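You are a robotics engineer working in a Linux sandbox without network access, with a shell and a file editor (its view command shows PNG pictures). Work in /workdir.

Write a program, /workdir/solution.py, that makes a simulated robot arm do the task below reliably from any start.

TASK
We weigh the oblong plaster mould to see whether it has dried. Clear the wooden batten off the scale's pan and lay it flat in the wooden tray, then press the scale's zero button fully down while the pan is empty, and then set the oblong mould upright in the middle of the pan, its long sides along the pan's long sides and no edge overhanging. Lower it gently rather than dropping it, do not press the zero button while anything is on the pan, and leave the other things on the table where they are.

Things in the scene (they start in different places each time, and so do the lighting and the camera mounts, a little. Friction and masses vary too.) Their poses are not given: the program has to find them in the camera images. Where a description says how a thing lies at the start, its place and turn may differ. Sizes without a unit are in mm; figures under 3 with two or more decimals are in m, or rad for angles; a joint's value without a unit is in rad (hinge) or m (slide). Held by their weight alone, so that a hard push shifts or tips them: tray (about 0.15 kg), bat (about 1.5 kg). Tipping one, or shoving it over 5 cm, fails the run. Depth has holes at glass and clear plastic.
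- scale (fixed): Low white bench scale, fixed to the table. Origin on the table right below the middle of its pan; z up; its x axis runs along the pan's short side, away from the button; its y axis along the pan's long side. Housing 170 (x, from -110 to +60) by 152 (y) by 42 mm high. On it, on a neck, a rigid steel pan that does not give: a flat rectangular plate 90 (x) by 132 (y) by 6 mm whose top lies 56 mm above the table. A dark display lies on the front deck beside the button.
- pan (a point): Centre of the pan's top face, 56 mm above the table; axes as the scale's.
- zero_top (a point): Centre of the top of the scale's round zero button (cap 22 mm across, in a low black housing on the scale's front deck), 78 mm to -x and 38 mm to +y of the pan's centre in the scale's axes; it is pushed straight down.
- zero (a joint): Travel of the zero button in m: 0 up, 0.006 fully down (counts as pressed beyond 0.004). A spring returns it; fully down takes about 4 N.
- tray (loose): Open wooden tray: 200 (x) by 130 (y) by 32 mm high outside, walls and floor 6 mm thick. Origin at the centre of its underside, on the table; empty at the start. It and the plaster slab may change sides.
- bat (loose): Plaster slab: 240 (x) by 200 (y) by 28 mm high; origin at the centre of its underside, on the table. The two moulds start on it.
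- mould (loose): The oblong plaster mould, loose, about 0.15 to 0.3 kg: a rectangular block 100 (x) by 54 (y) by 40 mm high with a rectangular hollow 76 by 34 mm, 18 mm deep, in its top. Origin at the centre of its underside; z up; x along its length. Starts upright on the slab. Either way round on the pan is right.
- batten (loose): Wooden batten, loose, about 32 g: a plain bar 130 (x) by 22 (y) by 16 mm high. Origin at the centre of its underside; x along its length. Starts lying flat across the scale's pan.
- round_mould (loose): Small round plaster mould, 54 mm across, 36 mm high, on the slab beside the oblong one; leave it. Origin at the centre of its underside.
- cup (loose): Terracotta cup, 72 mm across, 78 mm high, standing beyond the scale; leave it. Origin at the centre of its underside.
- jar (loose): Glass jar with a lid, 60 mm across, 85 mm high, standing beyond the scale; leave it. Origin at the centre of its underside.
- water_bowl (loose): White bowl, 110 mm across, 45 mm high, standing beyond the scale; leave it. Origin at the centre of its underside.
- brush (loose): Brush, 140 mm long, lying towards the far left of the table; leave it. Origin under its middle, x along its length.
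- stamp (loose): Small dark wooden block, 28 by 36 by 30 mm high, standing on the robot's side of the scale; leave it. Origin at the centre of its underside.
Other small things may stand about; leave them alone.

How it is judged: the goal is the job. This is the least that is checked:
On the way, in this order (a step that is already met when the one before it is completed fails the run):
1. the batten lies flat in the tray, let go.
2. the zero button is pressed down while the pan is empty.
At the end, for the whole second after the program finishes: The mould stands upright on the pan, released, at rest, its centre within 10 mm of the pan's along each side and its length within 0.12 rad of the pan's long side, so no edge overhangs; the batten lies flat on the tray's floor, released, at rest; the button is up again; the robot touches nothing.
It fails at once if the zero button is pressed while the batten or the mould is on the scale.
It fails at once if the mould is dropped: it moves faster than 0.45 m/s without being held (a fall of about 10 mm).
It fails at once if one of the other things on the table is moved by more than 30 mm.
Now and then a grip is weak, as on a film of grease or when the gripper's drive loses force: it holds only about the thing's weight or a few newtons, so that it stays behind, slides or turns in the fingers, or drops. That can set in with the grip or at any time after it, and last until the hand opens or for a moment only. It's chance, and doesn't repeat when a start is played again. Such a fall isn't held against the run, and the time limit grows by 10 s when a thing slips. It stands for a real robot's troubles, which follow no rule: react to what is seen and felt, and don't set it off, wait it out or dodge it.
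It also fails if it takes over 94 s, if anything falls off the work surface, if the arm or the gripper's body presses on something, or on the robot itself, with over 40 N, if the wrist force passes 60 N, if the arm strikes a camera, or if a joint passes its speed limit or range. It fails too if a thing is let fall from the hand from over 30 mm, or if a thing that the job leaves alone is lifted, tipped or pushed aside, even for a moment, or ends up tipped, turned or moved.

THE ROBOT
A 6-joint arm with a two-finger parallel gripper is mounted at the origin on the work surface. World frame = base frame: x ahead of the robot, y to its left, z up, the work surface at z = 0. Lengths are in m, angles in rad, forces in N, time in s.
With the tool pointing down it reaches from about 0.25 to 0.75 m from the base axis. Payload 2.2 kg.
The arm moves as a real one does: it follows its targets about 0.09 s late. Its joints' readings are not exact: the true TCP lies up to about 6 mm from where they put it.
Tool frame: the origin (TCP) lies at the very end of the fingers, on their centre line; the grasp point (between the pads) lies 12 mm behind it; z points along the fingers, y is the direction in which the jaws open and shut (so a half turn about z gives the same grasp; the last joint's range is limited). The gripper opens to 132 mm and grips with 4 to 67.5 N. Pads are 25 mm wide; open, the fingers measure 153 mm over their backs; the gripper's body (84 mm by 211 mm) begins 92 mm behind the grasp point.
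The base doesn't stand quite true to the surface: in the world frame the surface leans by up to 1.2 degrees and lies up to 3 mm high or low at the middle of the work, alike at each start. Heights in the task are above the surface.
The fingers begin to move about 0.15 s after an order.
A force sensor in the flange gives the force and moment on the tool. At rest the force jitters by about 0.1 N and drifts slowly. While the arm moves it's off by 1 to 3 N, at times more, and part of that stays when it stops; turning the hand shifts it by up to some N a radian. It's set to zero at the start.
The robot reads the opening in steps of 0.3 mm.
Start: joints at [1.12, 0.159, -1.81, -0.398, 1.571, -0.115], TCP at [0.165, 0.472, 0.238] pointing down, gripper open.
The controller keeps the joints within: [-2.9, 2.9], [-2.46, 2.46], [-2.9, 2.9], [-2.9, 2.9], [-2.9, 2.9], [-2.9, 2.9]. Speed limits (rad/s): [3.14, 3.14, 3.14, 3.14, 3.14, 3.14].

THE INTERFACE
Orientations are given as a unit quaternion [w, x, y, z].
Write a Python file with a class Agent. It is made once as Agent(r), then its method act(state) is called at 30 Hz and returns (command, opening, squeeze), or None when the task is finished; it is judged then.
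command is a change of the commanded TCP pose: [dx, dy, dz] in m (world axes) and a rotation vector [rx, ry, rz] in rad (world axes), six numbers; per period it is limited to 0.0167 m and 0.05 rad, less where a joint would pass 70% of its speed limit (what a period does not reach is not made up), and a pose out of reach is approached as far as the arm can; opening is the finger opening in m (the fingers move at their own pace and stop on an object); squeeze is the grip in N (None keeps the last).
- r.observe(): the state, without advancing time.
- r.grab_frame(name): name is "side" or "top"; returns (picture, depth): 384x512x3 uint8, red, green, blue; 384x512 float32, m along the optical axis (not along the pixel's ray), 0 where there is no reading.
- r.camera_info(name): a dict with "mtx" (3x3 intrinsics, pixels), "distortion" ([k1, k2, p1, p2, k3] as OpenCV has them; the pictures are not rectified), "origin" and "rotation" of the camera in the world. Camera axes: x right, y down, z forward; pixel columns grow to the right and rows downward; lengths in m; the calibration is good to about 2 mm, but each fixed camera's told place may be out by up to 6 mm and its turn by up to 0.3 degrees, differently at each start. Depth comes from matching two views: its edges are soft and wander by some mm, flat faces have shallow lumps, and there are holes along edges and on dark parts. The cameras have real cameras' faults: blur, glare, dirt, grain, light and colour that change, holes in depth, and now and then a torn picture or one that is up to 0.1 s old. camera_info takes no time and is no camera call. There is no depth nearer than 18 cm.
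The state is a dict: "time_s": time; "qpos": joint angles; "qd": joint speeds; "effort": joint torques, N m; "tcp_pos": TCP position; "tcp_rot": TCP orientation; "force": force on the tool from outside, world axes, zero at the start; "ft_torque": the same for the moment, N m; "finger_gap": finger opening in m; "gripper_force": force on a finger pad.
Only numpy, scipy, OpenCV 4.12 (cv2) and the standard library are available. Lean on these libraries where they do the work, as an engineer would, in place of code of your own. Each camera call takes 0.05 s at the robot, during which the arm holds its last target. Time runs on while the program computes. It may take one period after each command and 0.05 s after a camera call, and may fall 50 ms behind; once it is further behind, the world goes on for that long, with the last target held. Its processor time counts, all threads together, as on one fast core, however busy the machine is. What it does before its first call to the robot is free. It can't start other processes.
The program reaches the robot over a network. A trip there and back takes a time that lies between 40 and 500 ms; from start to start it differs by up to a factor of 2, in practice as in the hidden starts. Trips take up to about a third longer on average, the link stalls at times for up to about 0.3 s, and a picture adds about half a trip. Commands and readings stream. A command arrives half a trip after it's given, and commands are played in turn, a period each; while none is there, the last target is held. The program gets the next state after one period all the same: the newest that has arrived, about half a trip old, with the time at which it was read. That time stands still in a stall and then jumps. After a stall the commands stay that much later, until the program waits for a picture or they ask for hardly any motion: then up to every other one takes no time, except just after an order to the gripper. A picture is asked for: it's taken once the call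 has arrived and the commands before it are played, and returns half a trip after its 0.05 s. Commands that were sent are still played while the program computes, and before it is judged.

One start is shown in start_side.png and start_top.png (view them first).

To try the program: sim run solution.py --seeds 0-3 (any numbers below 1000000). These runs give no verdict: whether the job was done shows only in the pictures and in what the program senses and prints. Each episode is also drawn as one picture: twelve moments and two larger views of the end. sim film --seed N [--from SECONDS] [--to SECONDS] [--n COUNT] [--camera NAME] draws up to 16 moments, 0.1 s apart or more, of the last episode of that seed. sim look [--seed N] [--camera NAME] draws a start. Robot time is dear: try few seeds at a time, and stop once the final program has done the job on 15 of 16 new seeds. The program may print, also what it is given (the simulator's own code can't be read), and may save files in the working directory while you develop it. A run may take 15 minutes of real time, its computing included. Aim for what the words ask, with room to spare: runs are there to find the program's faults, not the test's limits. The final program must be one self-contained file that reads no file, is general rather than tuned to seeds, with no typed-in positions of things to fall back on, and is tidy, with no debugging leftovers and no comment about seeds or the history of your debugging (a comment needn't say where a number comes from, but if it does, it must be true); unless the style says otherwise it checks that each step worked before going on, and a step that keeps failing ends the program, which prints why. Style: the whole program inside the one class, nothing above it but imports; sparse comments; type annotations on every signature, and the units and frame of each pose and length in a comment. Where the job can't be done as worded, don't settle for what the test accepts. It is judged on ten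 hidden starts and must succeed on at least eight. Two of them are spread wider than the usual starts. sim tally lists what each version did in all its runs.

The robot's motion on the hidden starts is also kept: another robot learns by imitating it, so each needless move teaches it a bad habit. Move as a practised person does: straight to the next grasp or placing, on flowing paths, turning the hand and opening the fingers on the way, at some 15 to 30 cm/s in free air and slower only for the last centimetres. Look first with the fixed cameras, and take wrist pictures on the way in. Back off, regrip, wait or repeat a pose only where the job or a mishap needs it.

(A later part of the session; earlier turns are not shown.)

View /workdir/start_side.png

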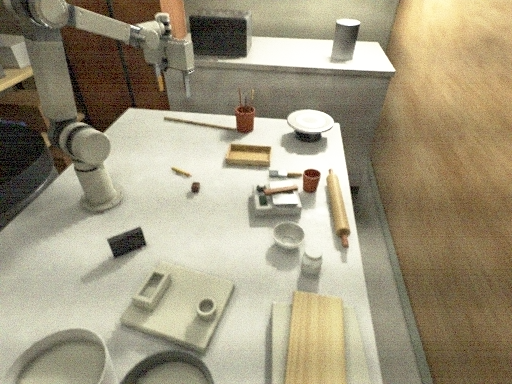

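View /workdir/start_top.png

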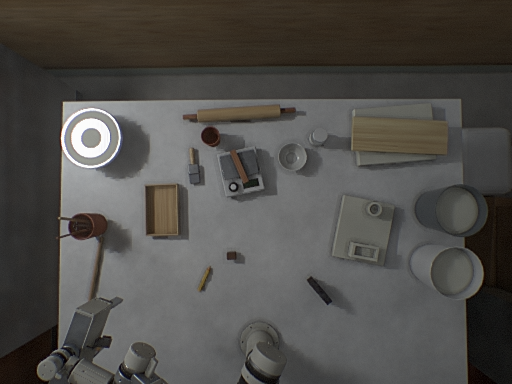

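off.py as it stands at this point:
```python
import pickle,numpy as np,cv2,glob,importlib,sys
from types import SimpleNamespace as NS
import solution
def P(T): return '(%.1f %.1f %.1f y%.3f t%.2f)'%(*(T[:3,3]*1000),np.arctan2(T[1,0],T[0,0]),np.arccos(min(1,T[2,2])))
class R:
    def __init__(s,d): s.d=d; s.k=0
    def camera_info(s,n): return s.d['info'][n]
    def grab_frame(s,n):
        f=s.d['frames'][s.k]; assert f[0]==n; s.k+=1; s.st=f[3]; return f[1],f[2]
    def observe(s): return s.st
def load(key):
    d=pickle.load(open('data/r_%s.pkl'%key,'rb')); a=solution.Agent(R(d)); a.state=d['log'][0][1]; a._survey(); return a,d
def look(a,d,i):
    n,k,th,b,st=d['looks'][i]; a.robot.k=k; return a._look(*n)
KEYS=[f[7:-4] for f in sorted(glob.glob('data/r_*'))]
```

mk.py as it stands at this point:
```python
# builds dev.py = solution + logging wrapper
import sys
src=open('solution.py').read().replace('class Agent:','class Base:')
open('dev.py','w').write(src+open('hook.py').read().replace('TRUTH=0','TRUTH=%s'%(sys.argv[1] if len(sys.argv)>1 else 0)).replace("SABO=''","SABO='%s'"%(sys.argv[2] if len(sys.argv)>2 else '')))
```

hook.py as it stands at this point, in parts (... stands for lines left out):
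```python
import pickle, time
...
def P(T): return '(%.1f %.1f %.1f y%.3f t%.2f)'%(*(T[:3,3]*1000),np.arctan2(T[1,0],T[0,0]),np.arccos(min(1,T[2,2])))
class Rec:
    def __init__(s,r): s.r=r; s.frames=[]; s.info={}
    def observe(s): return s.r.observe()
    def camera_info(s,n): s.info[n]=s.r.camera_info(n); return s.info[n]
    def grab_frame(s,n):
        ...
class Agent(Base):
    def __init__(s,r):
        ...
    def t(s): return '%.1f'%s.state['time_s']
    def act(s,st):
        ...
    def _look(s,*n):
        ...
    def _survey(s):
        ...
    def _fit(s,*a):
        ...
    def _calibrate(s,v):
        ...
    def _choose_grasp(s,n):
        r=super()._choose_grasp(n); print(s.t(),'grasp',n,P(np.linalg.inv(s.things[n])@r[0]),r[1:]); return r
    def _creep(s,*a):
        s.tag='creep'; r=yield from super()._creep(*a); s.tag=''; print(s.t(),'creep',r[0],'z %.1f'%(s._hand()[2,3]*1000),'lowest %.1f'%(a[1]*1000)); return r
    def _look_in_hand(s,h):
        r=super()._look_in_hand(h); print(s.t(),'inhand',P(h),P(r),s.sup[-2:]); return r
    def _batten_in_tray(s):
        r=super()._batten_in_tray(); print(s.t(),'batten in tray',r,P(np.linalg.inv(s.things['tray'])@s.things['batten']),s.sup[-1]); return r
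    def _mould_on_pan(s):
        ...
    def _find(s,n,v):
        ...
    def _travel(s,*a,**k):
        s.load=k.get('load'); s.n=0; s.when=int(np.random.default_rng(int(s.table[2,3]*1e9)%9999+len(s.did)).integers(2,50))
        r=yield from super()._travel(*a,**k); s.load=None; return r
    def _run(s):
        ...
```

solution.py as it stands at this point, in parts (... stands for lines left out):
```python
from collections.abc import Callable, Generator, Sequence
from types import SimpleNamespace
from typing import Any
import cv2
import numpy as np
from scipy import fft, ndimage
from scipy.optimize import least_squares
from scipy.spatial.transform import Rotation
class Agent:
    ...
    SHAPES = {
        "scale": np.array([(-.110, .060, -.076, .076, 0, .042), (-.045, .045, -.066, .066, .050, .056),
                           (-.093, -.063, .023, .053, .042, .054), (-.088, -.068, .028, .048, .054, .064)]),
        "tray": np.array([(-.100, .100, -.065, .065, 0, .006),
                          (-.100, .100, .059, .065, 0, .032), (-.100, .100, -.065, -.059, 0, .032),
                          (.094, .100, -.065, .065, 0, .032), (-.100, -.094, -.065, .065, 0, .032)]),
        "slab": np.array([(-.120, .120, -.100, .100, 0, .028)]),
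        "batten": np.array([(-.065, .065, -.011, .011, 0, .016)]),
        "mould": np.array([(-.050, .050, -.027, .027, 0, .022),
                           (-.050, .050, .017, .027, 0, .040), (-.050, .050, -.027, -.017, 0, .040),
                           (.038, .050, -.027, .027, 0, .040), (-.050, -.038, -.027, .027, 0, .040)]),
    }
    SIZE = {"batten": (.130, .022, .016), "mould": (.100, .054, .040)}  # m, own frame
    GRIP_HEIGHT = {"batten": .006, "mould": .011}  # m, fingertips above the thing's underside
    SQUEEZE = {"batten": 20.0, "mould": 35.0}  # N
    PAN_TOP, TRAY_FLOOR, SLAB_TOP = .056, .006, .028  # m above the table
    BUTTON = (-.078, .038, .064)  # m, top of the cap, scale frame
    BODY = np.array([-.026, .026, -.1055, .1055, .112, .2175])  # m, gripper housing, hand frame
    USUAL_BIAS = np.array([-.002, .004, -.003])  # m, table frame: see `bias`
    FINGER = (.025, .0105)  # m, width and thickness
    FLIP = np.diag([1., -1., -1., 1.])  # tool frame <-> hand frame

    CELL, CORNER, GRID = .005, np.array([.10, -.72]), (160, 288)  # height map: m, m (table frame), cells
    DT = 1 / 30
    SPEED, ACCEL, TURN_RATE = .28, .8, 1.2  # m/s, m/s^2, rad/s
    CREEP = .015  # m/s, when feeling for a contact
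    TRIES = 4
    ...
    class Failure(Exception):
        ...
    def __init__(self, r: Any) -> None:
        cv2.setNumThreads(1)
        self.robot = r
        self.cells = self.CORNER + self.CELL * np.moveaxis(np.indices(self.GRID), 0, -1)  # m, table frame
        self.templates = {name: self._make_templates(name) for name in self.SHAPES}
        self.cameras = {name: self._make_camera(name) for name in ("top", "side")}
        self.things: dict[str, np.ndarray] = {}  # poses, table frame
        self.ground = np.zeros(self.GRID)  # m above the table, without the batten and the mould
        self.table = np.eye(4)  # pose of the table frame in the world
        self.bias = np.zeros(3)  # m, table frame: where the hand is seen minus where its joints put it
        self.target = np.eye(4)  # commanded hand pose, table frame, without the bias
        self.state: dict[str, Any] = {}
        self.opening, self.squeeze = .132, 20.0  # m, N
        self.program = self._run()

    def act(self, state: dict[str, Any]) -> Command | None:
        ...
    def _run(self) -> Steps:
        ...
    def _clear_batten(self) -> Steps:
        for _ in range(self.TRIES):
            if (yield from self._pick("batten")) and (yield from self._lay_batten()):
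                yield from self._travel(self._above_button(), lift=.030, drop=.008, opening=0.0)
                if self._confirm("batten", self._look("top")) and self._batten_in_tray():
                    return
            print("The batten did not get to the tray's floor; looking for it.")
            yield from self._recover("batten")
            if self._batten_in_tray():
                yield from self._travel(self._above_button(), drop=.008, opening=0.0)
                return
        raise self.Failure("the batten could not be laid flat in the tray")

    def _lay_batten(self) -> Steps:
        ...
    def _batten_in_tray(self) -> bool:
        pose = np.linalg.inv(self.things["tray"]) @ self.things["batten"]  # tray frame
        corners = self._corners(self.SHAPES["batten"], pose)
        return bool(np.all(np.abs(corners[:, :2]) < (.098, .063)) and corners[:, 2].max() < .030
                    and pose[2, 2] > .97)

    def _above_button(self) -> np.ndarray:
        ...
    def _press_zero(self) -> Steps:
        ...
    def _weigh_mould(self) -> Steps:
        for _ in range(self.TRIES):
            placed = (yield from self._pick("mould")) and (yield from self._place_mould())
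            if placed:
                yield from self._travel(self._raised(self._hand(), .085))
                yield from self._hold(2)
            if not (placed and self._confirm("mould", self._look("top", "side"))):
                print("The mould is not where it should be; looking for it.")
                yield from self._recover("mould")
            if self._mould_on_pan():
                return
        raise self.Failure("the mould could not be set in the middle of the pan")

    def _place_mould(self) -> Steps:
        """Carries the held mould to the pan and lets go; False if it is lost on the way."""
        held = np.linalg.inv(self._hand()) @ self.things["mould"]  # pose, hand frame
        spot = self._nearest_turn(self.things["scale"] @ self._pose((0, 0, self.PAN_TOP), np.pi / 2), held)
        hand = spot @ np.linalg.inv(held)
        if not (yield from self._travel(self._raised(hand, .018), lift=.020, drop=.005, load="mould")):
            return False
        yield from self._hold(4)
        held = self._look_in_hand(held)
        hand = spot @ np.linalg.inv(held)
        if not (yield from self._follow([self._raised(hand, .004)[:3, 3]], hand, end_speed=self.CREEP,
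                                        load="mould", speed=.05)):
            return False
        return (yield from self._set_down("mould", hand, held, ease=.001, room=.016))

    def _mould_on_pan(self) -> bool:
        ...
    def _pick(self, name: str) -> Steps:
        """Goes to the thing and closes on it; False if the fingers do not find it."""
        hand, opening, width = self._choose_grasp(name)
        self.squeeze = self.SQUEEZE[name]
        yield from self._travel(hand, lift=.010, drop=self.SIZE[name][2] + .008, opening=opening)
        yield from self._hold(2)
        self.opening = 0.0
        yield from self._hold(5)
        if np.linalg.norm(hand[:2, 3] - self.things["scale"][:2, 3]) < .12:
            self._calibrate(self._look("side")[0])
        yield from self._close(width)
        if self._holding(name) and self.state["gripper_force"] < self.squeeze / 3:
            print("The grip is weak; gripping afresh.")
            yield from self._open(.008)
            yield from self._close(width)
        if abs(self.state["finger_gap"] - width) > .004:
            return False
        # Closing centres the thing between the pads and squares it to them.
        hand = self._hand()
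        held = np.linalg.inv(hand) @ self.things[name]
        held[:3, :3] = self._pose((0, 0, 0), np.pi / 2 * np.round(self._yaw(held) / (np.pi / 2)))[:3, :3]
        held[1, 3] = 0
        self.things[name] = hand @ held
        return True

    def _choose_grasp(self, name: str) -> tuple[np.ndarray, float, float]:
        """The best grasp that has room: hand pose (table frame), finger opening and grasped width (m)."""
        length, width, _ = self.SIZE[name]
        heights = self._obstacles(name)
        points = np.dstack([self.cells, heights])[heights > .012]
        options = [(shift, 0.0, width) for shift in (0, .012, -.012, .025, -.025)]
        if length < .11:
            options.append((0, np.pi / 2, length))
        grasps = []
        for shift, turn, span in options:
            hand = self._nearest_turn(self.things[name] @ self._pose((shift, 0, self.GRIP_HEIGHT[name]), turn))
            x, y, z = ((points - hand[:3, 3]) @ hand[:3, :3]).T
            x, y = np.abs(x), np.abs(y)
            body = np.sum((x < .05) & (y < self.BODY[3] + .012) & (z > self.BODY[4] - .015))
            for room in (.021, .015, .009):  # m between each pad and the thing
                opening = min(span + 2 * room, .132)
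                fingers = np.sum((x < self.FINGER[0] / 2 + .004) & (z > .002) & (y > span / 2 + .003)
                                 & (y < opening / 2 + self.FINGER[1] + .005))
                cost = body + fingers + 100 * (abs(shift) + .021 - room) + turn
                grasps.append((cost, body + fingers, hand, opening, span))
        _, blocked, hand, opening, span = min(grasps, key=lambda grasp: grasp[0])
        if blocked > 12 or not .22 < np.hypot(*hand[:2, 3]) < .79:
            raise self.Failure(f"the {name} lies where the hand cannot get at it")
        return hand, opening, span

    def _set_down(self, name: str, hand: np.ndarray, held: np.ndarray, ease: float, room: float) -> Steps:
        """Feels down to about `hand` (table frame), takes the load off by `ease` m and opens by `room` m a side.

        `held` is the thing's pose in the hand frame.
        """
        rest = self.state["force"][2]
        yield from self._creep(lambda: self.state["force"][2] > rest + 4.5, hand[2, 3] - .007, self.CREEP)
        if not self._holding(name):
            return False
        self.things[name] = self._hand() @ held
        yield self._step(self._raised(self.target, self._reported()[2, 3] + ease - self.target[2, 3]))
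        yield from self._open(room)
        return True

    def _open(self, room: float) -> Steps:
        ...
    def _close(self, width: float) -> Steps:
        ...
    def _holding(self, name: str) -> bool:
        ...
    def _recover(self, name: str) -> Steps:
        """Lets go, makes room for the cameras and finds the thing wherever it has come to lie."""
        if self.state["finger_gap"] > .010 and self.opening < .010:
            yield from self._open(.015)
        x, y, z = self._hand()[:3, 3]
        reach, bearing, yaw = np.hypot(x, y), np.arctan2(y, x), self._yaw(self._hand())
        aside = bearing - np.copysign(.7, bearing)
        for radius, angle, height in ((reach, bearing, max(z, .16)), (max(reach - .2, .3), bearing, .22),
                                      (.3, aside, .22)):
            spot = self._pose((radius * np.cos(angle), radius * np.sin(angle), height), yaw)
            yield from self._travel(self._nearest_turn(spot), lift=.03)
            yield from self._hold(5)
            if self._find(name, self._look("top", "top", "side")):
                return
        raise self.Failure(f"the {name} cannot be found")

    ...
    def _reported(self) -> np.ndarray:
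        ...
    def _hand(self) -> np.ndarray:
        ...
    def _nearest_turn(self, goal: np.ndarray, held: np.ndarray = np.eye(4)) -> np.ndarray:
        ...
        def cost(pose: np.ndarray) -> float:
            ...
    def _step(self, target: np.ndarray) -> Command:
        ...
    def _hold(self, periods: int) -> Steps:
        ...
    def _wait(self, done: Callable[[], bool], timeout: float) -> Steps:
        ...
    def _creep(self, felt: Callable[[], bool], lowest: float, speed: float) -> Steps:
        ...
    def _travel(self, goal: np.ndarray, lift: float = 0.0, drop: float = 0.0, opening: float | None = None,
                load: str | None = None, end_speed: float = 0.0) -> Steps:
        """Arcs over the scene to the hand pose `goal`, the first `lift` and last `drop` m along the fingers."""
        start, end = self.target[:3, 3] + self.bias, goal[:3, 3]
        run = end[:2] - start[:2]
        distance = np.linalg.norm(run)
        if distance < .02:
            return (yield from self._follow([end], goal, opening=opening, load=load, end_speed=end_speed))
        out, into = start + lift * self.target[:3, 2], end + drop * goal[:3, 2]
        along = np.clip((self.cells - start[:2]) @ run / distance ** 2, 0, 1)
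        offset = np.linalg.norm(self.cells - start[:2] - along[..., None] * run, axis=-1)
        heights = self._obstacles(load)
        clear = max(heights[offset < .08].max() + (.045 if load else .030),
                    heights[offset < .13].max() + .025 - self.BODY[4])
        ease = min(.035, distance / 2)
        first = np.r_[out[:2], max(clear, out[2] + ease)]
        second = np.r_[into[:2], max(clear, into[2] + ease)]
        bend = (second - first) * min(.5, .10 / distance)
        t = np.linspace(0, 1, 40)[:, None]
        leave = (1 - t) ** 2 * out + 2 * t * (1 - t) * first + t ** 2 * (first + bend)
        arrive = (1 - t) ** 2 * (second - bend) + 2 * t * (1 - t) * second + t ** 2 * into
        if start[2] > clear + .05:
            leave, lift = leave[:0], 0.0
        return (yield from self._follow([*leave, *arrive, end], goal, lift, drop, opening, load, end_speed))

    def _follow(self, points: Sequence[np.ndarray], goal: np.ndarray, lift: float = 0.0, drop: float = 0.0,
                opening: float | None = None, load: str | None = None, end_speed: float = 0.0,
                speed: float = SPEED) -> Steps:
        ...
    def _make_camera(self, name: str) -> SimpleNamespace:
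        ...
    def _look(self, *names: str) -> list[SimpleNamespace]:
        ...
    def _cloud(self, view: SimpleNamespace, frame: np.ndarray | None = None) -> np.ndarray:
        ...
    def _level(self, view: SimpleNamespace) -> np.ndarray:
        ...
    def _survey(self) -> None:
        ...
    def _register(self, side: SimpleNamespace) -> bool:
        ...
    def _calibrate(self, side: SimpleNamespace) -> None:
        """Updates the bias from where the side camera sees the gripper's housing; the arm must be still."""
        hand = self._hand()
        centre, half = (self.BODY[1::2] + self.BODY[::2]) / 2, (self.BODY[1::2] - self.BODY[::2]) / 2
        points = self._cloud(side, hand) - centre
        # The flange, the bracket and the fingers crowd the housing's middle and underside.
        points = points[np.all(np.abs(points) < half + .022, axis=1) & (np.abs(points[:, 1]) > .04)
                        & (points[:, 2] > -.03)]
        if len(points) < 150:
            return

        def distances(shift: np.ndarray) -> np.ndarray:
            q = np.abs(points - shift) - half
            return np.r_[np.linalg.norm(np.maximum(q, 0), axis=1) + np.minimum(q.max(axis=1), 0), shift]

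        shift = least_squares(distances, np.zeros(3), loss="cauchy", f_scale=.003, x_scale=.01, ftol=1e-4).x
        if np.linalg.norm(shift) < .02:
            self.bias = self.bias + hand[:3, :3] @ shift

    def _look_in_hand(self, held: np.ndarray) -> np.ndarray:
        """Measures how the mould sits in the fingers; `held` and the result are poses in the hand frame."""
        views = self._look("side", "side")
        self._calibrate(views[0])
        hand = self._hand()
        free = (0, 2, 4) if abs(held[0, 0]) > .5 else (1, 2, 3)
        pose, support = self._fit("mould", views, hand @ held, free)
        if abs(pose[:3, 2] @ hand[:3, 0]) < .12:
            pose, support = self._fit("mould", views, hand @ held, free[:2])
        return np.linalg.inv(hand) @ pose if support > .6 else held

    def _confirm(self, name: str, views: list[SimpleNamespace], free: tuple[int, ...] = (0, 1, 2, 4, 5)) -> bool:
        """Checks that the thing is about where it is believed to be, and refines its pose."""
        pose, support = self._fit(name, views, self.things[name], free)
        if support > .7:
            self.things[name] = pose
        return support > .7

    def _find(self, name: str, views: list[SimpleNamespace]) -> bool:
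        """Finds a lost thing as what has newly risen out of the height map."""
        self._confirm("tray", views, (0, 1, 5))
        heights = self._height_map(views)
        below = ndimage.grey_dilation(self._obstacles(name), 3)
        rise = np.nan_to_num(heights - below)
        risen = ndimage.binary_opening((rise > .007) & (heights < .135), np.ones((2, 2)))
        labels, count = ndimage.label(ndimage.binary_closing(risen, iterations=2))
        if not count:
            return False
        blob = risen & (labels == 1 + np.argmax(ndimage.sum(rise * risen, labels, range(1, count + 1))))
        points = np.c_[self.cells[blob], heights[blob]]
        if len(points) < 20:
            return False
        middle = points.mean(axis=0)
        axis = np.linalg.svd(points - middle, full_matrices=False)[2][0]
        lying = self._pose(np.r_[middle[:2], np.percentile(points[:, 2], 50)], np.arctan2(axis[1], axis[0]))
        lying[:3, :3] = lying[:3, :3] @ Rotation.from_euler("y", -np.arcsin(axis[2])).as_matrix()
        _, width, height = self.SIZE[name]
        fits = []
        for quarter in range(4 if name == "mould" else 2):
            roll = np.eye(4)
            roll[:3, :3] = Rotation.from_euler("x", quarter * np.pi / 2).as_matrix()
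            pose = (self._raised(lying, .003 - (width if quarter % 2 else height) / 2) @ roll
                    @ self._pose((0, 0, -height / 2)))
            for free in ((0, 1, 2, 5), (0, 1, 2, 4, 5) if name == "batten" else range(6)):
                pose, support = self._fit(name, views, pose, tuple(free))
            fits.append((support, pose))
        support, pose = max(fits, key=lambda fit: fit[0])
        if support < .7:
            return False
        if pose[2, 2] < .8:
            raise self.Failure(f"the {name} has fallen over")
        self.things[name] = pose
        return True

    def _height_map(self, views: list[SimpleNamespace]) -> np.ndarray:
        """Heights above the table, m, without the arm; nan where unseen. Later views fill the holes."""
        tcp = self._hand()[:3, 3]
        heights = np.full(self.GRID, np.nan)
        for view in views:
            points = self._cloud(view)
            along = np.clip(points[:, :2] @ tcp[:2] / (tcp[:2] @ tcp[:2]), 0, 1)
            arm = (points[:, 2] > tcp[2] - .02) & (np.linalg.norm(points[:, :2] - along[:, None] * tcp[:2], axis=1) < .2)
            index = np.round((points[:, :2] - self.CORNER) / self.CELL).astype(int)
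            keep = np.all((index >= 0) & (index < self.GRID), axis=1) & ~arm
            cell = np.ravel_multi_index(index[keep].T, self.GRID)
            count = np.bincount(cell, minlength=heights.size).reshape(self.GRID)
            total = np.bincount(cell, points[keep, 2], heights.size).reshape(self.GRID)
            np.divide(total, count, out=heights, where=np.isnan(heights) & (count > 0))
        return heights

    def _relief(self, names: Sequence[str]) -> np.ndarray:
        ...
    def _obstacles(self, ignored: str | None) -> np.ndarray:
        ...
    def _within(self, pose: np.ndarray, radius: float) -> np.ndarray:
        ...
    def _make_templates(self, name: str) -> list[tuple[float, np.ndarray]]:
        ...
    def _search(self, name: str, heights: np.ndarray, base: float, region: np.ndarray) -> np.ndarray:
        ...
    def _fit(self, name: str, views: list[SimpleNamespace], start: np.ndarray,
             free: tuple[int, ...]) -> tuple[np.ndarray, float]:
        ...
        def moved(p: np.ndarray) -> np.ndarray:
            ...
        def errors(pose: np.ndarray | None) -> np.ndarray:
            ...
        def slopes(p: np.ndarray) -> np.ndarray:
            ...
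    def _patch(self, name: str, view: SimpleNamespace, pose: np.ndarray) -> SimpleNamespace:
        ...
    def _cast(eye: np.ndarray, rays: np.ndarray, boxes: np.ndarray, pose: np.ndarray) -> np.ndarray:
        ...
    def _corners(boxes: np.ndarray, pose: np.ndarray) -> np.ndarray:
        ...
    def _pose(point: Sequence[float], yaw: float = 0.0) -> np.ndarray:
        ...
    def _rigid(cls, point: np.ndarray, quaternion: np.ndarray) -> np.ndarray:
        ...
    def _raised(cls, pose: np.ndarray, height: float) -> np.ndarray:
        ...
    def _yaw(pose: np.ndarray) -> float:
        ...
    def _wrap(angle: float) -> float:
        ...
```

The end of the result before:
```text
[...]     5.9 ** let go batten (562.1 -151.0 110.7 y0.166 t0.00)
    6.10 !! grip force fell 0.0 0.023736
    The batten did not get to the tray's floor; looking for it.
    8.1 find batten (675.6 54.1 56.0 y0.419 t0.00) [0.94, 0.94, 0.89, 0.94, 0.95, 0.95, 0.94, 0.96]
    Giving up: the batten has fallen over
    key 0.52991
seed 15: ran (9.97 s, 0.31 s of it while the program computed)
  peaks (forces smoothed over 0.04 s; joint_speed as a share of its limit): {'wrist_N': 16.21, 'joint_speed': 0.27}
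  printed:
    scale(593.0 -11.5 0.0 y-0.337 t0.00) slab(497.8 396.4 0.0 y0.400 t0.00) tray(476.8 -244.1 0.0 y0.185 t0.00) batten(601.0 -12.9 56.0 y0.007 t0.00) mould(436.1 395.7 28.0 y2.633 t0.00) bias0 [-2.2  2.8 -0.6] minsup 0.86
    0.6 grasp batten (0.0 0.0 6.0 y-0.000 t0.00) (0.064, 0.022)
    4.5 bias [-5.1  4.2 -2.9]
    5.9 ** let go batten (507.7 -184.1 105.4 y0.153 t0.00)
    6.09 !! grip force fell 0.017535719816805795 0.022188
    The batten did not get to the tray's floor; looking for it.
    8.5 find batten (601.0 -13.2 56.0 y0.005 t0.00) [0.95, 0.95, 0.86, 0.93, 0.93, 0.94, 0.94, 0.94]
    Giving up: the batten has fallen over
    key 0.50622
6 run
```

```bash
cd /workdir; cat > t9.py <<'E'
from off import *
rows=[]
for key in ['0.51832','0.52991','0.50622']:
    a,d=load(key); a.bias=d['looks'][-1][3]
    v=look(a,d,-1); fits=[]; f0=a._fit
    def f(*x): r=f0(*x); fits.append(r); print('  ',x[0],P(r[0]),round(r[1],3)); return r
    a._fit=f
    try: a._find('batten',v)
    except Exception as e: print(e)
    T=fits[2][0]; r=[]
    for n,k in(('top',0),('top',d['looks'][-1][1]),('side',2),('side',d['looks'][-1][1]+2)):
        c=a.cameras[n]; X=(np.linalg.inv(c.pose)@(T if k>3 else a.things['batten']))[:3,3]; u=(c.mtx@X/X[2])[:2].astype(int)
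        r.append(cv2.resize(d['frames'][k][1][u[1]-30:u[1]+30,u[0]-30:u[0]+30,::-1],None,fx=6,fy=6,interpolation=cv2.INTER_CUBIC))
    rows.append(np.hstack(r))
cv2.imwrite('pics/t.png',np.vstack(rows))
E
python3 t9.py
cat > t10.py <<'E'
from off import *
for key in KEYS:
    a,d=load(key); idx=[i for i,l in enumerate(d['looks']) if l[0]==('side','side')]
    if not idx or d['looks'][-1][0]!=('top',)*3: continue
    sc=a.things['scale']; I=np.linalg.inv(sc)
    a.bias=d['looks'][1][3]; a._calibrate(look(a,d,1)[0]); b1=a.bias.copy()
    a.things['batten']=d['looks'][-1][2]['batten']; a.things['mould']=d['looks'][-1][2]['mould']; v=look(a,d,-1); M=a._fit('mould',v,a.things['mould'],(0,1,5))[0]
    v=look(a,d,idx[-1]); h0=a._reported(); t0=a.state['time_s']
    rel=[l[1] for l in d['log'] if l[1]['time_s']>t0 and l[1]['finger_gap']>.056][0]; st=a.state; a.state=rel; h1=a._reported(); a.state=st
    true=(I@M)[:2,3]-I[:2,:2]@(h1-h0)[:2,3]
    xb=(I@a._hand())[0,3]; a._calibrate(v[0]); xs=(I@a._hand())[0,3]
    a.bias=b1; H=a._hand()@a._pose((0,0,-.011)); m,su=a._fit('mould',v,H,(0,1,2)); m,su=a._fit('mould',v,m,(0,1,2))
    print(key,'scale x %.2f'%sc[0,3],'err x: grasp-bias %.1f hover-sdf %.1f mouldfit %.1f | y mouldfit %.1f'%(1000*(xb-true[0]),1000*(xs-true[0]),*(1000*((I@m)[:2,3]-true))),round(su,2))
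E
python3 t10.py
```

View /workdir/pics/t.png

```text
   tray (610.3 307.3 0.0 y0.043 t0.00) 0.867
   batten (574.8 185.7 -0.2 y0.101 t0.00) 0.903
   batten (574.8 185.7 -0.2 y0.101 t0.00) 0.903
   batten (572.8 192.6 6.8 y0.097 t1.57) 0.909
   batten (572.2 192.4 6.9 y0.098 t1.57) 0.914
the batten has fallen over
   tray (417.6 -416.5 0.0 y2.917 t0.00) 0.941
   batten (519.1 -237.9 -1.4 y0.063 t0.01) 0.951
   batten (519.1 -237.9 -1.4 y0.063 t0.01) 0.951
   batten (518.5 -230.6 5.2 y0.105 t1.57) 0.944
   batten (519.3 -230.7 5.3 y0.058 t1.57) 0.955
the batten has fallen over
   tray (477.8 -247.3 0.0 y0.181 t0.00) 0.929
   batten (481.4 -247.8 3.0 y0.267 t0.03) 0.93
   batten (482.5 -247.7 3.2 y0.286 t0.01) 0.938
   batten (480.1 -240.9 10.2 y0.271 t1.57) 0.939
   batten (479.9 -241.0 10.2 y0.296 t1.57) 0.938
the batten has fallen over
0.49548 scale x 0.60 err x: grasp-bias -3.4 hover-sdf -4.7 mouldfit -3.1 | y mouldfit -2.4 0.95
0.49877 scale x 0.60 err x: grasp-bias 0.6 hover-sdf -0.3 mouldfit -0.5 | y mouldfit 2.1 0.93
0.49984 scale x 0.65 err x: grasp-bias -2.2 hover-sdf -1.8 mouldfit -2.9 | y mouldfit 5.0 0.92
0.50579 scale x 0.58 err x: grasp-bias -2.7 hover-sdf -1.6 mouldfit -2.6 | y mouldfit -0.7 0.87
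0.50867 scale x 0.52 err x: grasp-bias -1.8 hover-sdf -1.6 mouldfit -2.1 | y mouldfit 0.5 0.95
0.50916 scale x 0.51 err x: grasp-bias -2.2 hover-sdf -0.6 mouldfit -1.9 | y mouldfit 3.1 0.92
0.51023 scale x 0.65 err x: grasp-bias -1.3 hover-sdf -2.0 mouldfit 0.0 | y mouldfit 0.0 0.91
0.51616 scale x 0.67 err x: grasp-bias -1.1 hover-sdf -2.4 mouldfit -1.4 | y mouldfit -1.7 0.93
0.52326 scale x 0.62 err x: grasp-bias -0.3 hover-sdf -3.1 mouldfit -0.3 | y mouldfit 0.9 0.89
0.53070 scale x 0.50 err x: grasp-bias -2.6 hover-sdf -2.6 mouldfit -4.9 | y mouldfit 1.2 0.97
0.53309 scale x 0.70 err x: grasp-bias 0.3 hover-sdf -5.9 mouldfit -3.7 | y mouldfit -0.0 0.89
0.53563 scale x 0.53 err x: grasp-bias -2.3 hover-sdf -3.2 mouldfit -4.3 | y mouldfit 1.0 0.93
0.53585 scale x 0.60 err x: grasp-bias -1.3 hover-sdf -0.7 mouldfit 0.1 | y mouldfit 1.1 0.89
```

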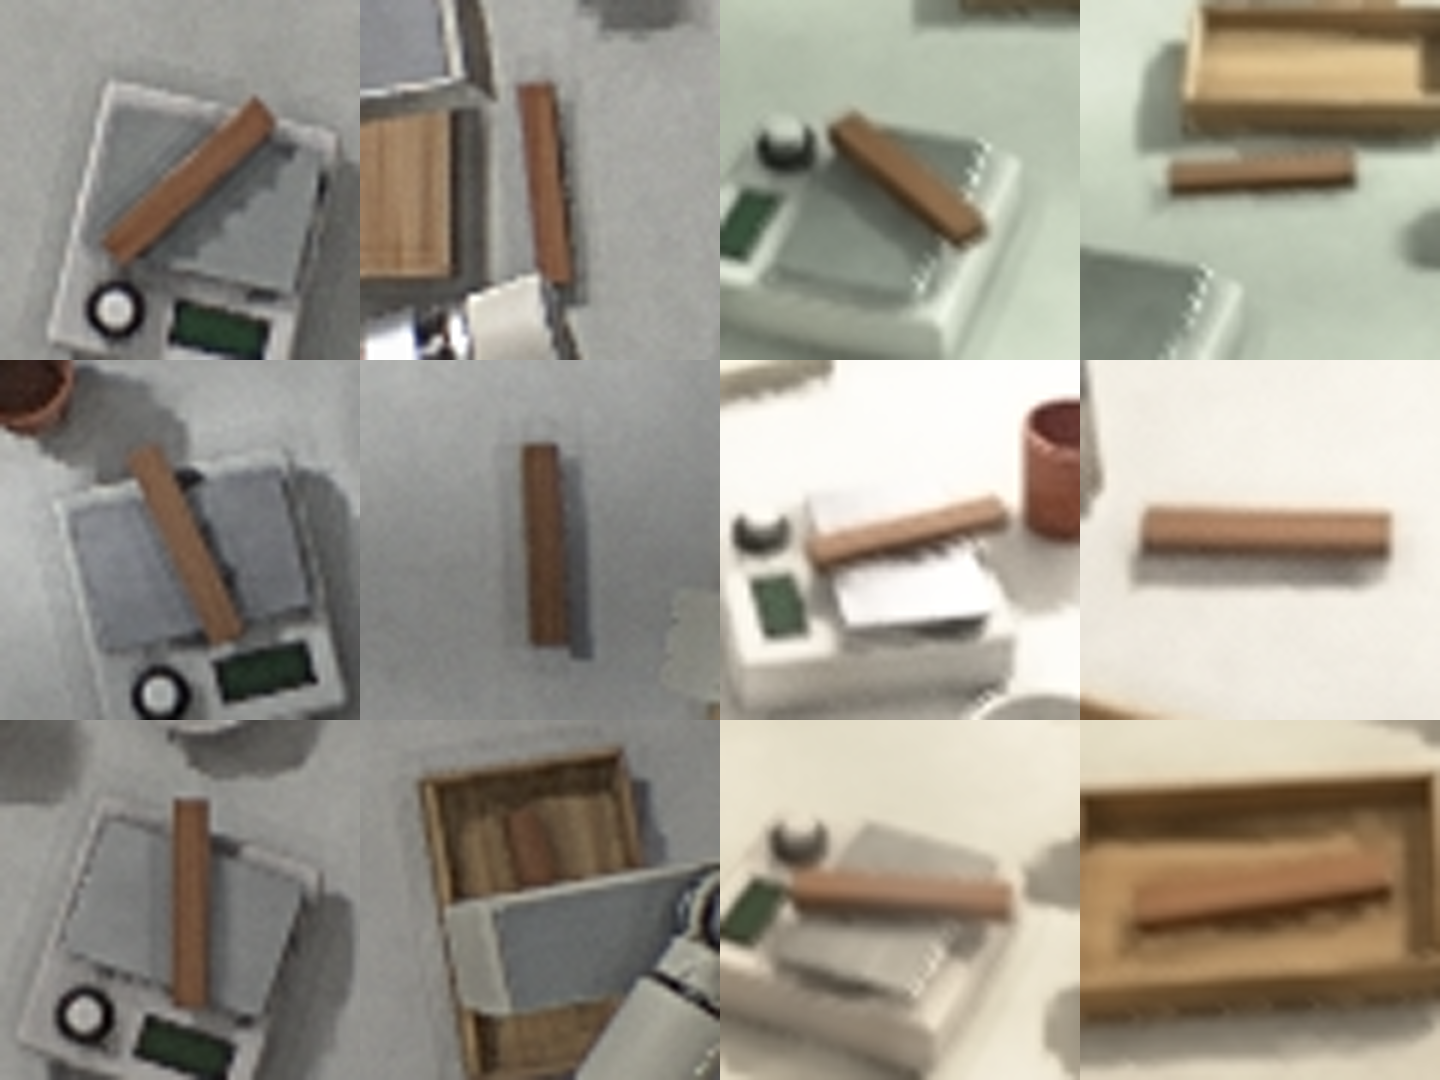

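```bash
cd /workdir; python3 - <<'E'
s=open('solution.py').read()
def rep(a,b):
    global s
    assert s.count(a)==1,a
    s=s.replace(a,b)
rep('''    SQUEEZE = {"batten": 20.0, "mould": 35.0}  # N
''','''    SQUEEZE = 24.0  # N
''')
rep('''        self.opening, self.squeeze = .132, 20.0  # m, N
''','''        self.sightings = 0  # of the hand, averaged in the bias
        self.opening = .132  # m
''')
rep('''        self.squeeze = self.SQUEEZE[name]
''','')
s=s.replace('self.squeeze','self.SQUEEZE')
rep('''            self.bias = self.bias + hand[:3, :3] @ shift
''','''            self.sightings += 1
            self.bias = self.bias + hand[:3, :3] @ shift / self.sightings
''')
rep('''if self._confirm("batten", self._look("top")) and self._batten_in_tray():''','''if self._check("batten", "top") and self._batten_in_tray():''')
rep('''            if self._batten_in_tray():
                yield''','''            # On its edge it looks much the same but a little higher; the fingers can tell for sure.
            if self._batten_in_tray() and self.things["batten"][2, 3] < self.TRAY_FLOOR + .0025:
                yield''')
rep('max() < .030','max() < .035')
rep('self._confirm("mould", self._look("top", "side"))','self._check("mould", "top", "side")')
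rep('self._raised(hand, .018)','self._raised(hand, .025)')
rep('speed=.05','speed=.07')
rep('''yield from self._creep(lambda: self.state["force"][2] > rest + 4.5, hand[2, 3] - .007, self.CREEP)''','''yield from self._creep(lambda: self.state["force"][2] > rest + 4.5 or not self._holding(name),
                               hand[2, 3] - .007, self.CREEP)''')
rep('''        heights = self._obstacles(name)
        points = np.dstack''','''        pose = self.things[name]
        if pose[2, 2] > .993:
            pose = self._pose(pose[:3, 3], self._yaw(pose))
        heights = self._obstacles(name)
        points = np.dstack''')
rep('self._nearest_turn(self.things[name] @ self._pose((shift','self._nearest_turn(pose @ self._pose((shift')
rep('''        distance = np.linalg.norm(run)
        if distance < .02:
''','''        distance = np.linalg.norm(run) + 1e-6
        if distance < .02 and not drop:
''')
rep('''        if start[2] > clear + .05:
''','''        if start[2] > clear:
''')
rep('''        pose, support = self._fit("mould", views, hand @ held, free)
        if abs(pose[:3, 2] @ hand[:3, 0]) < .12:
            pose, support = self._fit("mould", views, hand @ held, free[:2])
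        return np.linalg.inv(hand) @ pose if support > .6 else held

    def _confirm(self, name: str, views: list[SimpleNamespace], free: tuple[int, ...] = (0, 1, 2, 4, 5)) -> bool:
        """Checks that the thing is about where it is believed to be, and refines its pose."""
''','''        pose = hand @ held
        for _ in range(2):
            pose, support = self._fit("mould", views, pose, free)
        if abs(pose[:3, 2] @ hand[:3, 0]) < .12:
            pose[:3, :3] = hand[:3, :3] @ held[:3, :3]
            pose, support = self._fit("mould", views, pose, free[:2])
        return np.linalg.inv(hand) @ pose if support > .6 else held

    def _check(self, name: str, *cameras: str) -> bool:
        """Looks whether the thing lies where it was put; a bad picture gets a second look."""
        return any(self._confirm(name, self._look(*names), (0, 1, 2, 4, 5)) for names in (cameras, ("top", "side")))

    def _confirm(self, name: str, views: list[SimpleNamespace], free: tuple[int, ...]) -> bool:
        """Whether the views show the thing about where it is believed to be; if so, refines its pose."""
''')
a=s.index('    def _find('); b=s.index('    def _height_map(')
s=s[:a]+'''    def _find(self, name: str, views: list[SimpleNamespace]) -> bool:
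        """Finds a lost thing: where it last lay, or where something has newly risen in the height map."""
        self._confirm("tray", views, (0, 1, 5))
        _, width, height = self.SIZE[name]
        guesses = [self.things[name]]
        points = self._risen(name, views)
        if len(points) >= 20:
            middle = np.r_[points[:, :2].mean(axis=0), np.median(points[:, 2])]
            axis = np.linalg.svd(points - middle, full_matrices=False)[2][0]
            for quarter in range(4 if name == "mould" else 1):
                pose = self._pose(middle + (0, 0, .003 - (width if quarter % 2 else height) / 2))
                angles = np.arctan2(axis[1], axis[0]), -np.arcsin(axis[2]), quarter * np.pi / 2
                pose[:3, :3] = Rotation.from_euler("ZYX", angles).as_matrix()
                guesses.append(pose @ self._pose((0, 0, -height / 2)))
        free = (0, 1, 2, 3, 4, 5) if name == "mould" else (0, 1, 2, 4, 5)
        fits = [self._fit(name, views, self._fit(name, views, guess, (0, 1, 2))[0], free) for guess in guesses]
        pose, support = max(fits, key=lambda fit: fit[1])
        if support < .8:
            return False
        self.things[name] = pose
        return pose[2, 2] > .8

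    def _risen(self, name: str, views: list[SimpleNamespace]) -> np.ndarray:
        """Points (m, table frame) on top of the largest bump that the scene without the thing does not explain."""
        heights = self._height_map(views)
        rise = np.nan_to_num(heights - ndimage.grey_dilation(self._obstacles(name), 3))
        risen = ndimage.binary_opening((rise > .007) & (heights < .135), np.ones((2, 2)))
        labels, count = ndimage.label(ndimage.binary_closing(risen, iterations=2))
        bump = risen & (labels == np.argmax(ndimage.sum(rise * risen, labels, range(count + 1))))
        return np.c_[self.cells[bump], heights[bump]]

'''+s[b:]
rep('''        raise self.Failure(f"the {name} cannot be found")''','''        raise self.Failure(f"the {name} " + ("cannot be found" if self.things[name][2, 2] > .8 else "has fallen over"))''')
open('solution.py','w').write(s)
h=open('hook.py').read().replace('s.squeeze','s.SQUEEZE').replace('integers(2,50)','integers(15,50)')
h=h.replace("print(s.t(),'grasp',n,P(np.linalg.inv(s.things[n])@r[0]),r[1:]); return r","""print(s.t(),'grasp',n,P(np.linalg.inv(s.things[n])@r[0]),r[1:])
        if 's' in SABO and n=='mould' and 's' not in s.did:
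            D=s._pose((.010,0,.016)); D[:3,:3]=Rotation.from_euler('y',.3*(1 if s.table[2,3]*1e6%2>1 else -1)).as_matrix(); r=(r[0]@D,*r[1:]); print('** skewed grasp',P(D),D[0,2])
        return r
    def _pick(s,n):
        r=yield from super()._pick(n)
        if 's' in SABO and n=='mould' and 's' not in s.did: s.did.add('s'); s.things[n]=s._hand()@s._pose((0,0,-.011))
        return r""")
open('hook.py','w').write(h)
E
python3 mk.py 1 bm; sim run dev.py --seeds 12,14,15,16,17 | grep -v drawn; python3 mk.py 1 s; sim run dev.py --seeds 18-20 | grep -v drawn
```

```text
seed 12: ran (32.95 s, 0.7 s of it while the program computed)
  peaks (forces smoothed over 0.04 s; joint_speed as a share of its limit): {'wrist_N': 29.98, 'joint_speed': 0.55}
  printed:
    scale(496.7 -27.2 0.0 y-0.217 t0.00) slab(448.3 -324.2 0.0 y3.035 t0.00) tray(613.2 307.3 0.0 y0.043 t0.00) batten(505.3 -14.4 56.0 y2.335 t0.00) mould(423.1 -363.5 28.0 y2.455 t0.00) bias0 [ 1.9  6.4 -9.2] minsup 0.91
    0.5 grasp batten (-0.0 -0.0 6.0 y0.000 t0.00) (0.064, 0.022)
    4.2 bias [-3.4  7.7 -9.2]
    5.9 ** let go batten (563.1 161.8 109.3 y1.109 t0.00)
    6.14 !! grip force fell 0.0 0.023219999999999998
    The batten did not get to the tray's floor; looking for it.
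    8.3 find batten (574.5 188.3 0.5 y0.296 t0.00) [0.95, 0.96, 0.91, 0.87, 0.0, 0.0, 0.93, 0.94]
    8.3 batten in tray False (-40.2 -118.2 0.5 y0.264 t0.00) 0.94
    8.3 grasp batten (-0.0 0.0 6.0 y0.000 t0.00) (0.064, 0.022)
    12.6 creep True z 13.3 lowest 6.0
    15.3 batten in tray True (4.2 -0.3 6.1 y-0.032 t0.06) 0.93
    15.8 creep True z 64.4 lowest 57.0
    16.3 creep True z 58.7 lowest 48.0
    16.4 grasp mould (0.0 -0.0 11.0 y-3.142 t0.00) (0.096, 0.054)
    21.0 ** let go mould (481.4 -105.7 127.1 y-1.635 t0.00)
    21.23 !! grip force fell 0.0 0.05547
    The mould is not where it should be; looking for it.
    23.5 find mould (471.5 -45.9 55.2 y1.450 t0.06) [0.81, 0.93, 0.61, 0.67, 0.71, 0.83, 0.64, 0.67]
    23.5 mould on pan False (-20.6 -23.7 55.2 y1.667 t0.06) 0.67
    23.5 grasp mould (-0.1 -0.6 11.0 y3.141 t0.06) (0.096, 0.054)
    25.3 bias [-4.   7.3 -9.5]
    26.8 bias [-3.5  7.1 -9.7]
    26.8 inhand (-1.5 0.0 -11.4 y-3.142 t0.00) (-4.0 0.0 -18.3 y-3.142 t0.00) [0.84, 0.83]
    27.7 creep True z 73.5 lowest 67.3
    29.3 mould on pan True (1.9 -0.7 56.4 y1.585 t0.01) 0.93
    Done: batten in the tray, scale zeroed, mould on the pan.
    tray moved (0.8 -0.5 0.0 y-0.001 t0.00) TRUTH mould (3.2 -0.5 56.4 y1.588 t0.01) batten (1.9 0.3 6.1 y-0.031 t0.06)
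    key 0.51832
seed 14: ran (34.08 s, 0.71 s of it while the program computed)
  peaks (forces smoothed over 0.04 s; joint_speed as a share of its limit): {'wrist_N': 18.94, 'joint_speed': 0.44}
  printed:
    scale(669.5 49.4 0.0 y0.239 t0.00) slab(467.9 354.9 0.0 y0.486 t0.00) tray(419.3 -414.8 0.0 y2.923 t0.00) batten(675.6 54.0 56.0 y0.422 t0.00) mould(433.5 360.0 28.0 y2.048 t0.00) bias0 [-2.6  6.7  1.4] minsup 0.89
    0.5 grasp batten (0.0 0.0 6.0 y0.000 t0.00) (0.064, 0.022)
    4.3 bias [-4.2  8.8  1.5]
    5.22 !! grip force fell 5.711437314748764 0.021929999999999998
    5.9 ** let go batten (553.3 -166.6 110.2 y0.136 t0.00)
    6.16 !! grip force fell 0.0 0.023478
    The batten did not get to the tray's floor; looking for it.
    8.1 find batten (512.5 -253.5 -1.7 y-0.004 t0.02) [0.94, 0.94, 0.89, 0.94, 0.0, 0.0, 0.95, 0.96]
    8.1 batten in tray False (-56.1 -179.9 -1.7 y-2.921 t0.02) 0.96
    8.1 grasp batten (0.1 0.0 6.0 y-0.000 t0.02) (0.064, 0.022)
    12.8 creep True z 11.0 lowest 5.8
    16.1 batten in tray True (-2.4 -1.6 5.7 y-3.130 t0.01) 0.96
    16.5 creep True z 66.2 lowest 57.0
    17.1 creep True z 60.1 lowest 48.0
    17.2 grasp mould (0.0 0.0 11.0 y3.142 t0.00) (0.096, 0.054)
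    21.2 ** let go mould (543.0 216.0 122.1 y-1.207 t0.00)
    21.47 !! grip force fell 0.0 0.055728
    The mould is not where it should be; looking for it.
    23.4 find mould (602.6 174.7 1.1 y1.300 t0.06) [0.9, 0.96, 0.68, 0.71, 0.78, 0.83, 0.68, 0.69]
    23.4 mould on pan False (-35.2 137.6 1.1 y1.061 t0.06) 0.69
    23.4 grasp mould (0.5 0.3 11.0 y3.140 t0.06) (0.096, 0.054)
    27.50 !! grip force fell 16.732821464538574 0.053922
    27.7 bias [-4.9  8.7  1.8]
    27.7 inhand (1.3 0.0 -12.3 y3.142 t0.00) (-1.4 0.0 -15.1 y3.142 t0.00) [0.91, 0.89]
    28.5 creep True z 72.6 lowest 64.1
    30.1 mould on pan True (-1.0 2.1 58.1 y1.593 t0.07) 0.94
    Done: batten in the tray, scale zeroed, mould on the pan.
    tray moved (-1.1 -1.7 0.0 y0.009 t0.00) TRUTH mould (1.1 0.8 58.0 y1.613 t0.07) batten (-2.3 -0.3 5.7 y3.124 t0.01)
    key 0.52991
seed 15: ran (29.32 s, 0.7 s of it while the program computed)
  peaks (forces smoothed over 0.04 s; joint_speed as a share of its limit): {'wrist_N': 25.15, 'joint_speed': 0.31}
  printed:
    scale(593.0 -11.5 0.0 y-0.337 t0.00) slab(497.8 396.4 0.0 y0.400 t0.00) tray(476.8 -244.1 0.0 y0.185 t0.00) batten(601.0 -12.9 56.0 y0.007 t0.00) mould(436.1 395.7 28.0 y2.633 t0.00) bias0 [-2.2  2.8 -0.6] minsup 0.86
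    0.6 grasp batten (0.0 0.0 6.0 y-0.000 t0.00) (0.064, 0.022)
    4.5 bias [-5.1  4.2 -2.9]
    6.0 ** let go batten (496.3 -208.7 102.3 y0.171 t0.01)
    6.19 !! grip force fell 0.03922513977158815 0.022188
    6.6 creep True z 25.2 lowest 3.4
    The batten did not get to the tray's floor; looking for it.
    8.4 find batten (481.8 -243.2 3.0 y0.238 t0.02) [0.95, 0.95, 0.86, 0.93, 0.0, 0.0, 0.91, 0.94]
    8.4 batten in tray True (5.2 2.5 3.0 y0.061 t0.02) 0.94
    11.1 creep True z 62.9 lowest 57.0
    11.7 creep True z 56.9 lowest 48.0
    11.8 grasp mould (0.0 0.0 11.0 y3.142 t0.00) (0.096, 0.054)
    15.2 ** let go mould (431.9 393.7 53.9 y-0.508 t0.01)
    15.39 !! grip force fell 0.28163278475403786 0.05418
    The mould is not where it should be; looking for it.
    17.4 find mould (474.5 368.4 28.0 y-1.054 t0.02) [0.91, 0.93, 0.78, 0.78, 0.84, 0.86, 0.79, 0.75]
    17.4 mould on pan False (-237.6 319.2 28.0 y-0.717 t0.02) 0.75
    17.4 grasp mould (0.2 -0.0 11.0 y0.000 t0.02) (0.096, 0.054)
    22.8 bias [-3.9  4.8 -1.9]
    22.8 inhand (0.9 0.0 -11.4 y-0.000 t0.00) (1.7 0.0 -13.9 y0.000 t0.00) [0.91, 0.89]
    23.7 creep True z 69.5 lowest 62.9
    25.4 mould on pan True (1.1 -0.4 55.7 y-1.558 t0.05) 0.94
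    Done: batten in the tray, scale zeroed, mould on the pan.
    tray moved (1.1 1.2 0.0 y0.007 t0.00) TRUTH mould (2.4 -0.8 55.7 y-1.582 t0.05) batten (4.1 4.3 3.0 y0.033 t0.02)
    key 0.50622
seed 16: stopped at 9.31 s: the force at the wrist passed 60 N (9.31 s, 0.29 s of it while the program computed)
  peaks (forces smoothed over 0.04 s; joint_speed as a share of its limit): {'wrist_N': 60.14, 'joint_speed': 0.23}
  printed:
    scale(572.8 53.7 0.0 y-0.111 t0.00) slab(519.7 -395.6 0.0 y3.001 t0.00) tray(560.6 258.8 0.0 y0.103 t0.00) batten(567.8 54.6 56.0 y2.545 t0.00) mould(480.4 -410.6 28.0 y1.989 t0.00) bias0 [-3.9  4.8  0.4] minsup 0.92
    0.6 grasp batten (-0.0 0.0 6.0 y3.142 t0.00) (0.064, 0.022)
    4.2 bias [-4.8  0.5  4. ]
    5.4 ** let go batten (563.6 222.8 102.3 y-0.011 t0.00)
    5.67 !! grip force fell 0.0 0.022704
    The batten did not get to the tray's floor; looking for it.
    7.8 find batten (560.9 294.6 8.8 y0.174 t0.03) [0.93, 0.93, 0.92, 0.79, 0.0, 0.0, 0.78, 0.92]
    7.8 batten in tray True (4.5 34.5 8.8 y0.055 t0.03) 0.92
    7.8 grasp batten (-24.9 -0.1 6.2 y0.000 t0.03) (0.064, 0.022)
seed 17: ran (28.13 s, 0.69 s of it while the program computed)
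  peaks (forces smoothed over 0.04 s; joint_speed as a share of its limit): {'wrist_N': 21.86, 'joint_speed': 0.35}
  printed:
    scale(580.0 59.7 0.0 y-0.104 t0.00) slab(525.0 402.3 0.0 y0.076 t0.00) tray(536.9 -331.0 0.0 y0.064 t0.00) batten(579.2 61.7 56.0 y0.379 t0.00) mould(490.9 365.4 28.0 y2.352 t0.00) bias0 [-5.4  5.1  0.7] minsup 0.8
    0.5 grasp batten (-0.0 -0.0 6.0 y-0.000 t0.00) (0.064, 0.022)
    4.1 bias [-9.9  8.7  2.6]
    5.8 ** let go batten (547.6 -216.5 113.3 y0.145 t0.01)
    6.04 !! grip force fell 0.0 0.023219999999999998
    The batten did not get to the tray's floor; looking for it.
    8.4 find batten (545.3 -310.5 5.5 y0.223 t0.02) [0.93, 0.93, 0.8, 0.89, 0.0, 0.0, 0.96, 0.96]
    8.4 batten in tray True (14.8 23.6 5.5 y0.179 t0.02) 0.96
    11.4 creep True z 66.5 lowest 57.0
    11.9 creep True z 60.6 lowest 48.0
    12.0 grasp mould (-0.0 0.0 11.0 y-3.142 t0.00) (0.096, 0.054)
    15.8 ** let go mould (538.1 212.8 122.5 y-1.268 t0.01)
    16.17 !! grip force fell 0.0 0.05547
    The mould is not where it should be; looking for it.
    18.2 find mould (545.7 88.7 55.6 y1.680 t0.08) [0.41, 0.9, 0.34, 0.63, 0.33, 0.78, 0.35, 0.62]
    18.2 mould on pan False (-37.1 25.3 55.6 y1.784 t0.08) 0.62
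    18.2 grasp mould (0.1 -0.9 11.0 y-3.141 t0.08) (0.096, 0.054)
    20.2 bias [-13.    8.7   1.9]
    21.8 bias [-12.6   8.9   1.7]
    21.8 inhand (0.3 -0.0 -11.0 y3.142 t0.00) (1.4 -0.0 -10.0 y3.142 t0.00) [0.93, 0.93]
    22.8 creep True z 66.6 lowest 59.0
    24.4 mould on pan True (2.8 -1.1 55.1 y1.577 t0.00) 0.92
    Done: batten in the tray, scale zeroed, mould on the pan.
    tray moved (5.3 3.1 0.0 y0.016 t0.00) TRUTH mould (5.3 -0.3 55.1 y1.544 t0.00) batten (11.3 21.2 5.5 y0.199 t0.02)
    key 0.53673
5 run
seed 18: ran (23.12 s, 0.25 s of it while the program computed)
  peaks (forces smoothed over 0.04 s; joint_speed as a share of its limit): {'wrist_N': 19.25, 'joint_speed': 0.35}
  printed:
    scale(666.7 -33.0 0.0 y-0.253 t0.00) slab(500.4 295.0 0.0 y0.268 t0.00) tray(450.0 -288.1 0.0 y0.219 t0.00) batten(664.2 -32.9 56.0 y0.019 t0.00) mould(452.0 302.1 28.0 y1.516 t0.00) bias0 [-1.4  3.6 -5.6] minsup 0.85
    0.5 grasp batten (0.0 0.0 6.0 y0.000 t0.00) (0.064, 0.022)
    4.7 bias [-1.3  6.4 -1.5]
    7.7 creep True z 17.3 lowest 10.2
    10.3 batten in tray True (8.9 1.2 3.5 y0.052 t0.01) 0.91
    10.8 creep True z 64.7 lowest 57.0
    11.4 creep True z 58.5 lowest 48.0
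    11.6 grasp mould (0.0 0.0 11.0 y-0.000 t0.00) (0.096, 0.054)
    ** skewed grasp (10.0 0.0 16.0 y0.000 t0.30) -0.29552020666133955
    17.0 bias [-1.4  6.7 -1.9]
    17.0 inhand (-0.0 -0.0 -11.0 y-0.000 t0.00) (-13.0 0.0 -25.0 y0.000 t0.24) [0.9, 0.9]
    17.6 creep True z 85.3 lowest 76.3
    19.1 mould on pan True (-0.3 1.7 57.3 y1.568 t0.03) 0.9
    Done: batten in the tray, scale zeroed, mould on the pan.
    tray moved (-0.3 0.2 0.0 y0.000 t0.00) TRUTH mould (2.3 1.4 57.2 y1.610 t0.03) batten (7.8 2.1 3.6 y0.045 t0.01)
    key 0.51944
seed 19: ran (24.12 s, 0.27 s of it while the program computed)
  peaks (forces smoothed over 0.04 s; joint_speed as a share of its limit): {'wrist_N': 22.7, 'joint_speed': 0.34}
  printed:
    scale(616.9 26.4 0.0 y-0.321 t0.00) slab(395.2 358.2 0.0 y0.537 t0.00) tray(518.0 -415.1 0.0 y-0.027 t0.00) batten(612.1 36.4 56.0 y0.050 t0.00) mould(412.8 316.9 28.0 y0.876 t0.00) bias0 [-1.4  9.6 -7.2] minsup 0.84
    0.5 grasp batten (-0.0 -0.0 6.0 y-0.000 t0.00) (0.064, 0.022)
    4.3 bias [-3.5 11.1 -9.2]
    4.62 !! grip force fell 16.193209290504456 0.021929999999999998
    8.1 creep True z 6.4 lowest 3.7
    11.4 batten in tray True (5.5 -4.5 4.2 y-0.040 t0.03) 0.94
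    12.0 creep True z 62.9 lowest 57.0
    12.5 creep True z 57.1 lowest 48.0
    12.6 grasp mould (-0.0 0.0 11.0 y0.000 t0.00) (0.096, 0.054)
    ** skewed grasp (10.0 0.0 16.0 y0.000 t0.30) 0.29552020666133955
    17.9 bias [-1.8 11.8 -8.7]
    17.9 inhand (0.0 0.0 -11.0 y0.000 t0.00) (0.6 0.0 -29.7 y-0.000 t0.29) [0.96, 0.96]
    18.6 creep True z 86.3 lowest 77.7
    20.2 mould on pan True (4.5 -3.5 56.1 y1.575 t0.01) 0.92
    Done: batten in the tray, scale zeroed, mould on the pan.
    tray moved (-1.7 -4.3 0.0 y-0.006 t0.00) TRUTH mould (4.8 -3.5 56.1 y1.545 t0.01) batten (6.6 -1.5 4.3 y-0.038 t0.03)
    key 0.53234
seed 20: ran (21.66 s, 0.29 s of it while the program computed)
  peaks (forces smoothed over 0.04 s; joint_speed as a share of its limit): {'wrist_N': 26.35, 'joint_speed': 0.42}
  printed:
    scale(501.1 -118.7 0.0 y0.011 t0.00) slab(609.6 225.8 0.0 y0.103 t0.00) tray(486.7 -308.7 0.0 y3.043 t0.00) batten(501.1 -117.4 56.0 y0.246 t0.00) mould(590.9 214.8 28.0 y1.842 t0.00) bias0 [-4.5  4.5  2.2] minsup 0.85
    0.4 grasp batten (0.0 0.0 6.0 y0.000 t0.00) (0.064, 0.022)
    4.4 bias [-1.8  1.8  3.1]
    6.9 creep True z 13.0 lowest 6.9
    9.2 batten in tray True (-3.3 1.8 4.4 y3.095 t0.01) 0.92
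    9.7 creep True z 64.6 lowest 57.0
    10.3 creep True z 58.5 lowest 48.0
    10.4 grasp mould (0.0 0.0 11.0 y3.142 t0.00) (0.096, 0.054)
    ** skewed grasp (10.0 0.0 16.0 y0.000 t0.30) -0.29552020666133955
    15.7 bias [-4.   1.9  3.2]
    15.7 inhand (0.0 0.0 -11.0 y0.000 t0.00) (-20.7 0.0 -19.7 y0.000 t0.33) [0.92, 0.92]
    16.6 creep True z 82.7 lowest 74.4
    18.1 mould on pan True (-1.0 -0.2 55.8 y-1.617 t0.01) 0.95
    Done: batten in the tray, scale zeroed, mould on the pan.
    tray moved (0.2 -0.6 0.0 y-0.001 t0.00) TRUTH mould (2.9 -3.1 55.8 y-1.580 t0.01) batten (-1.3 3.0 4.3 y3.113 t0.01)
    key 0.53118
3 run
```

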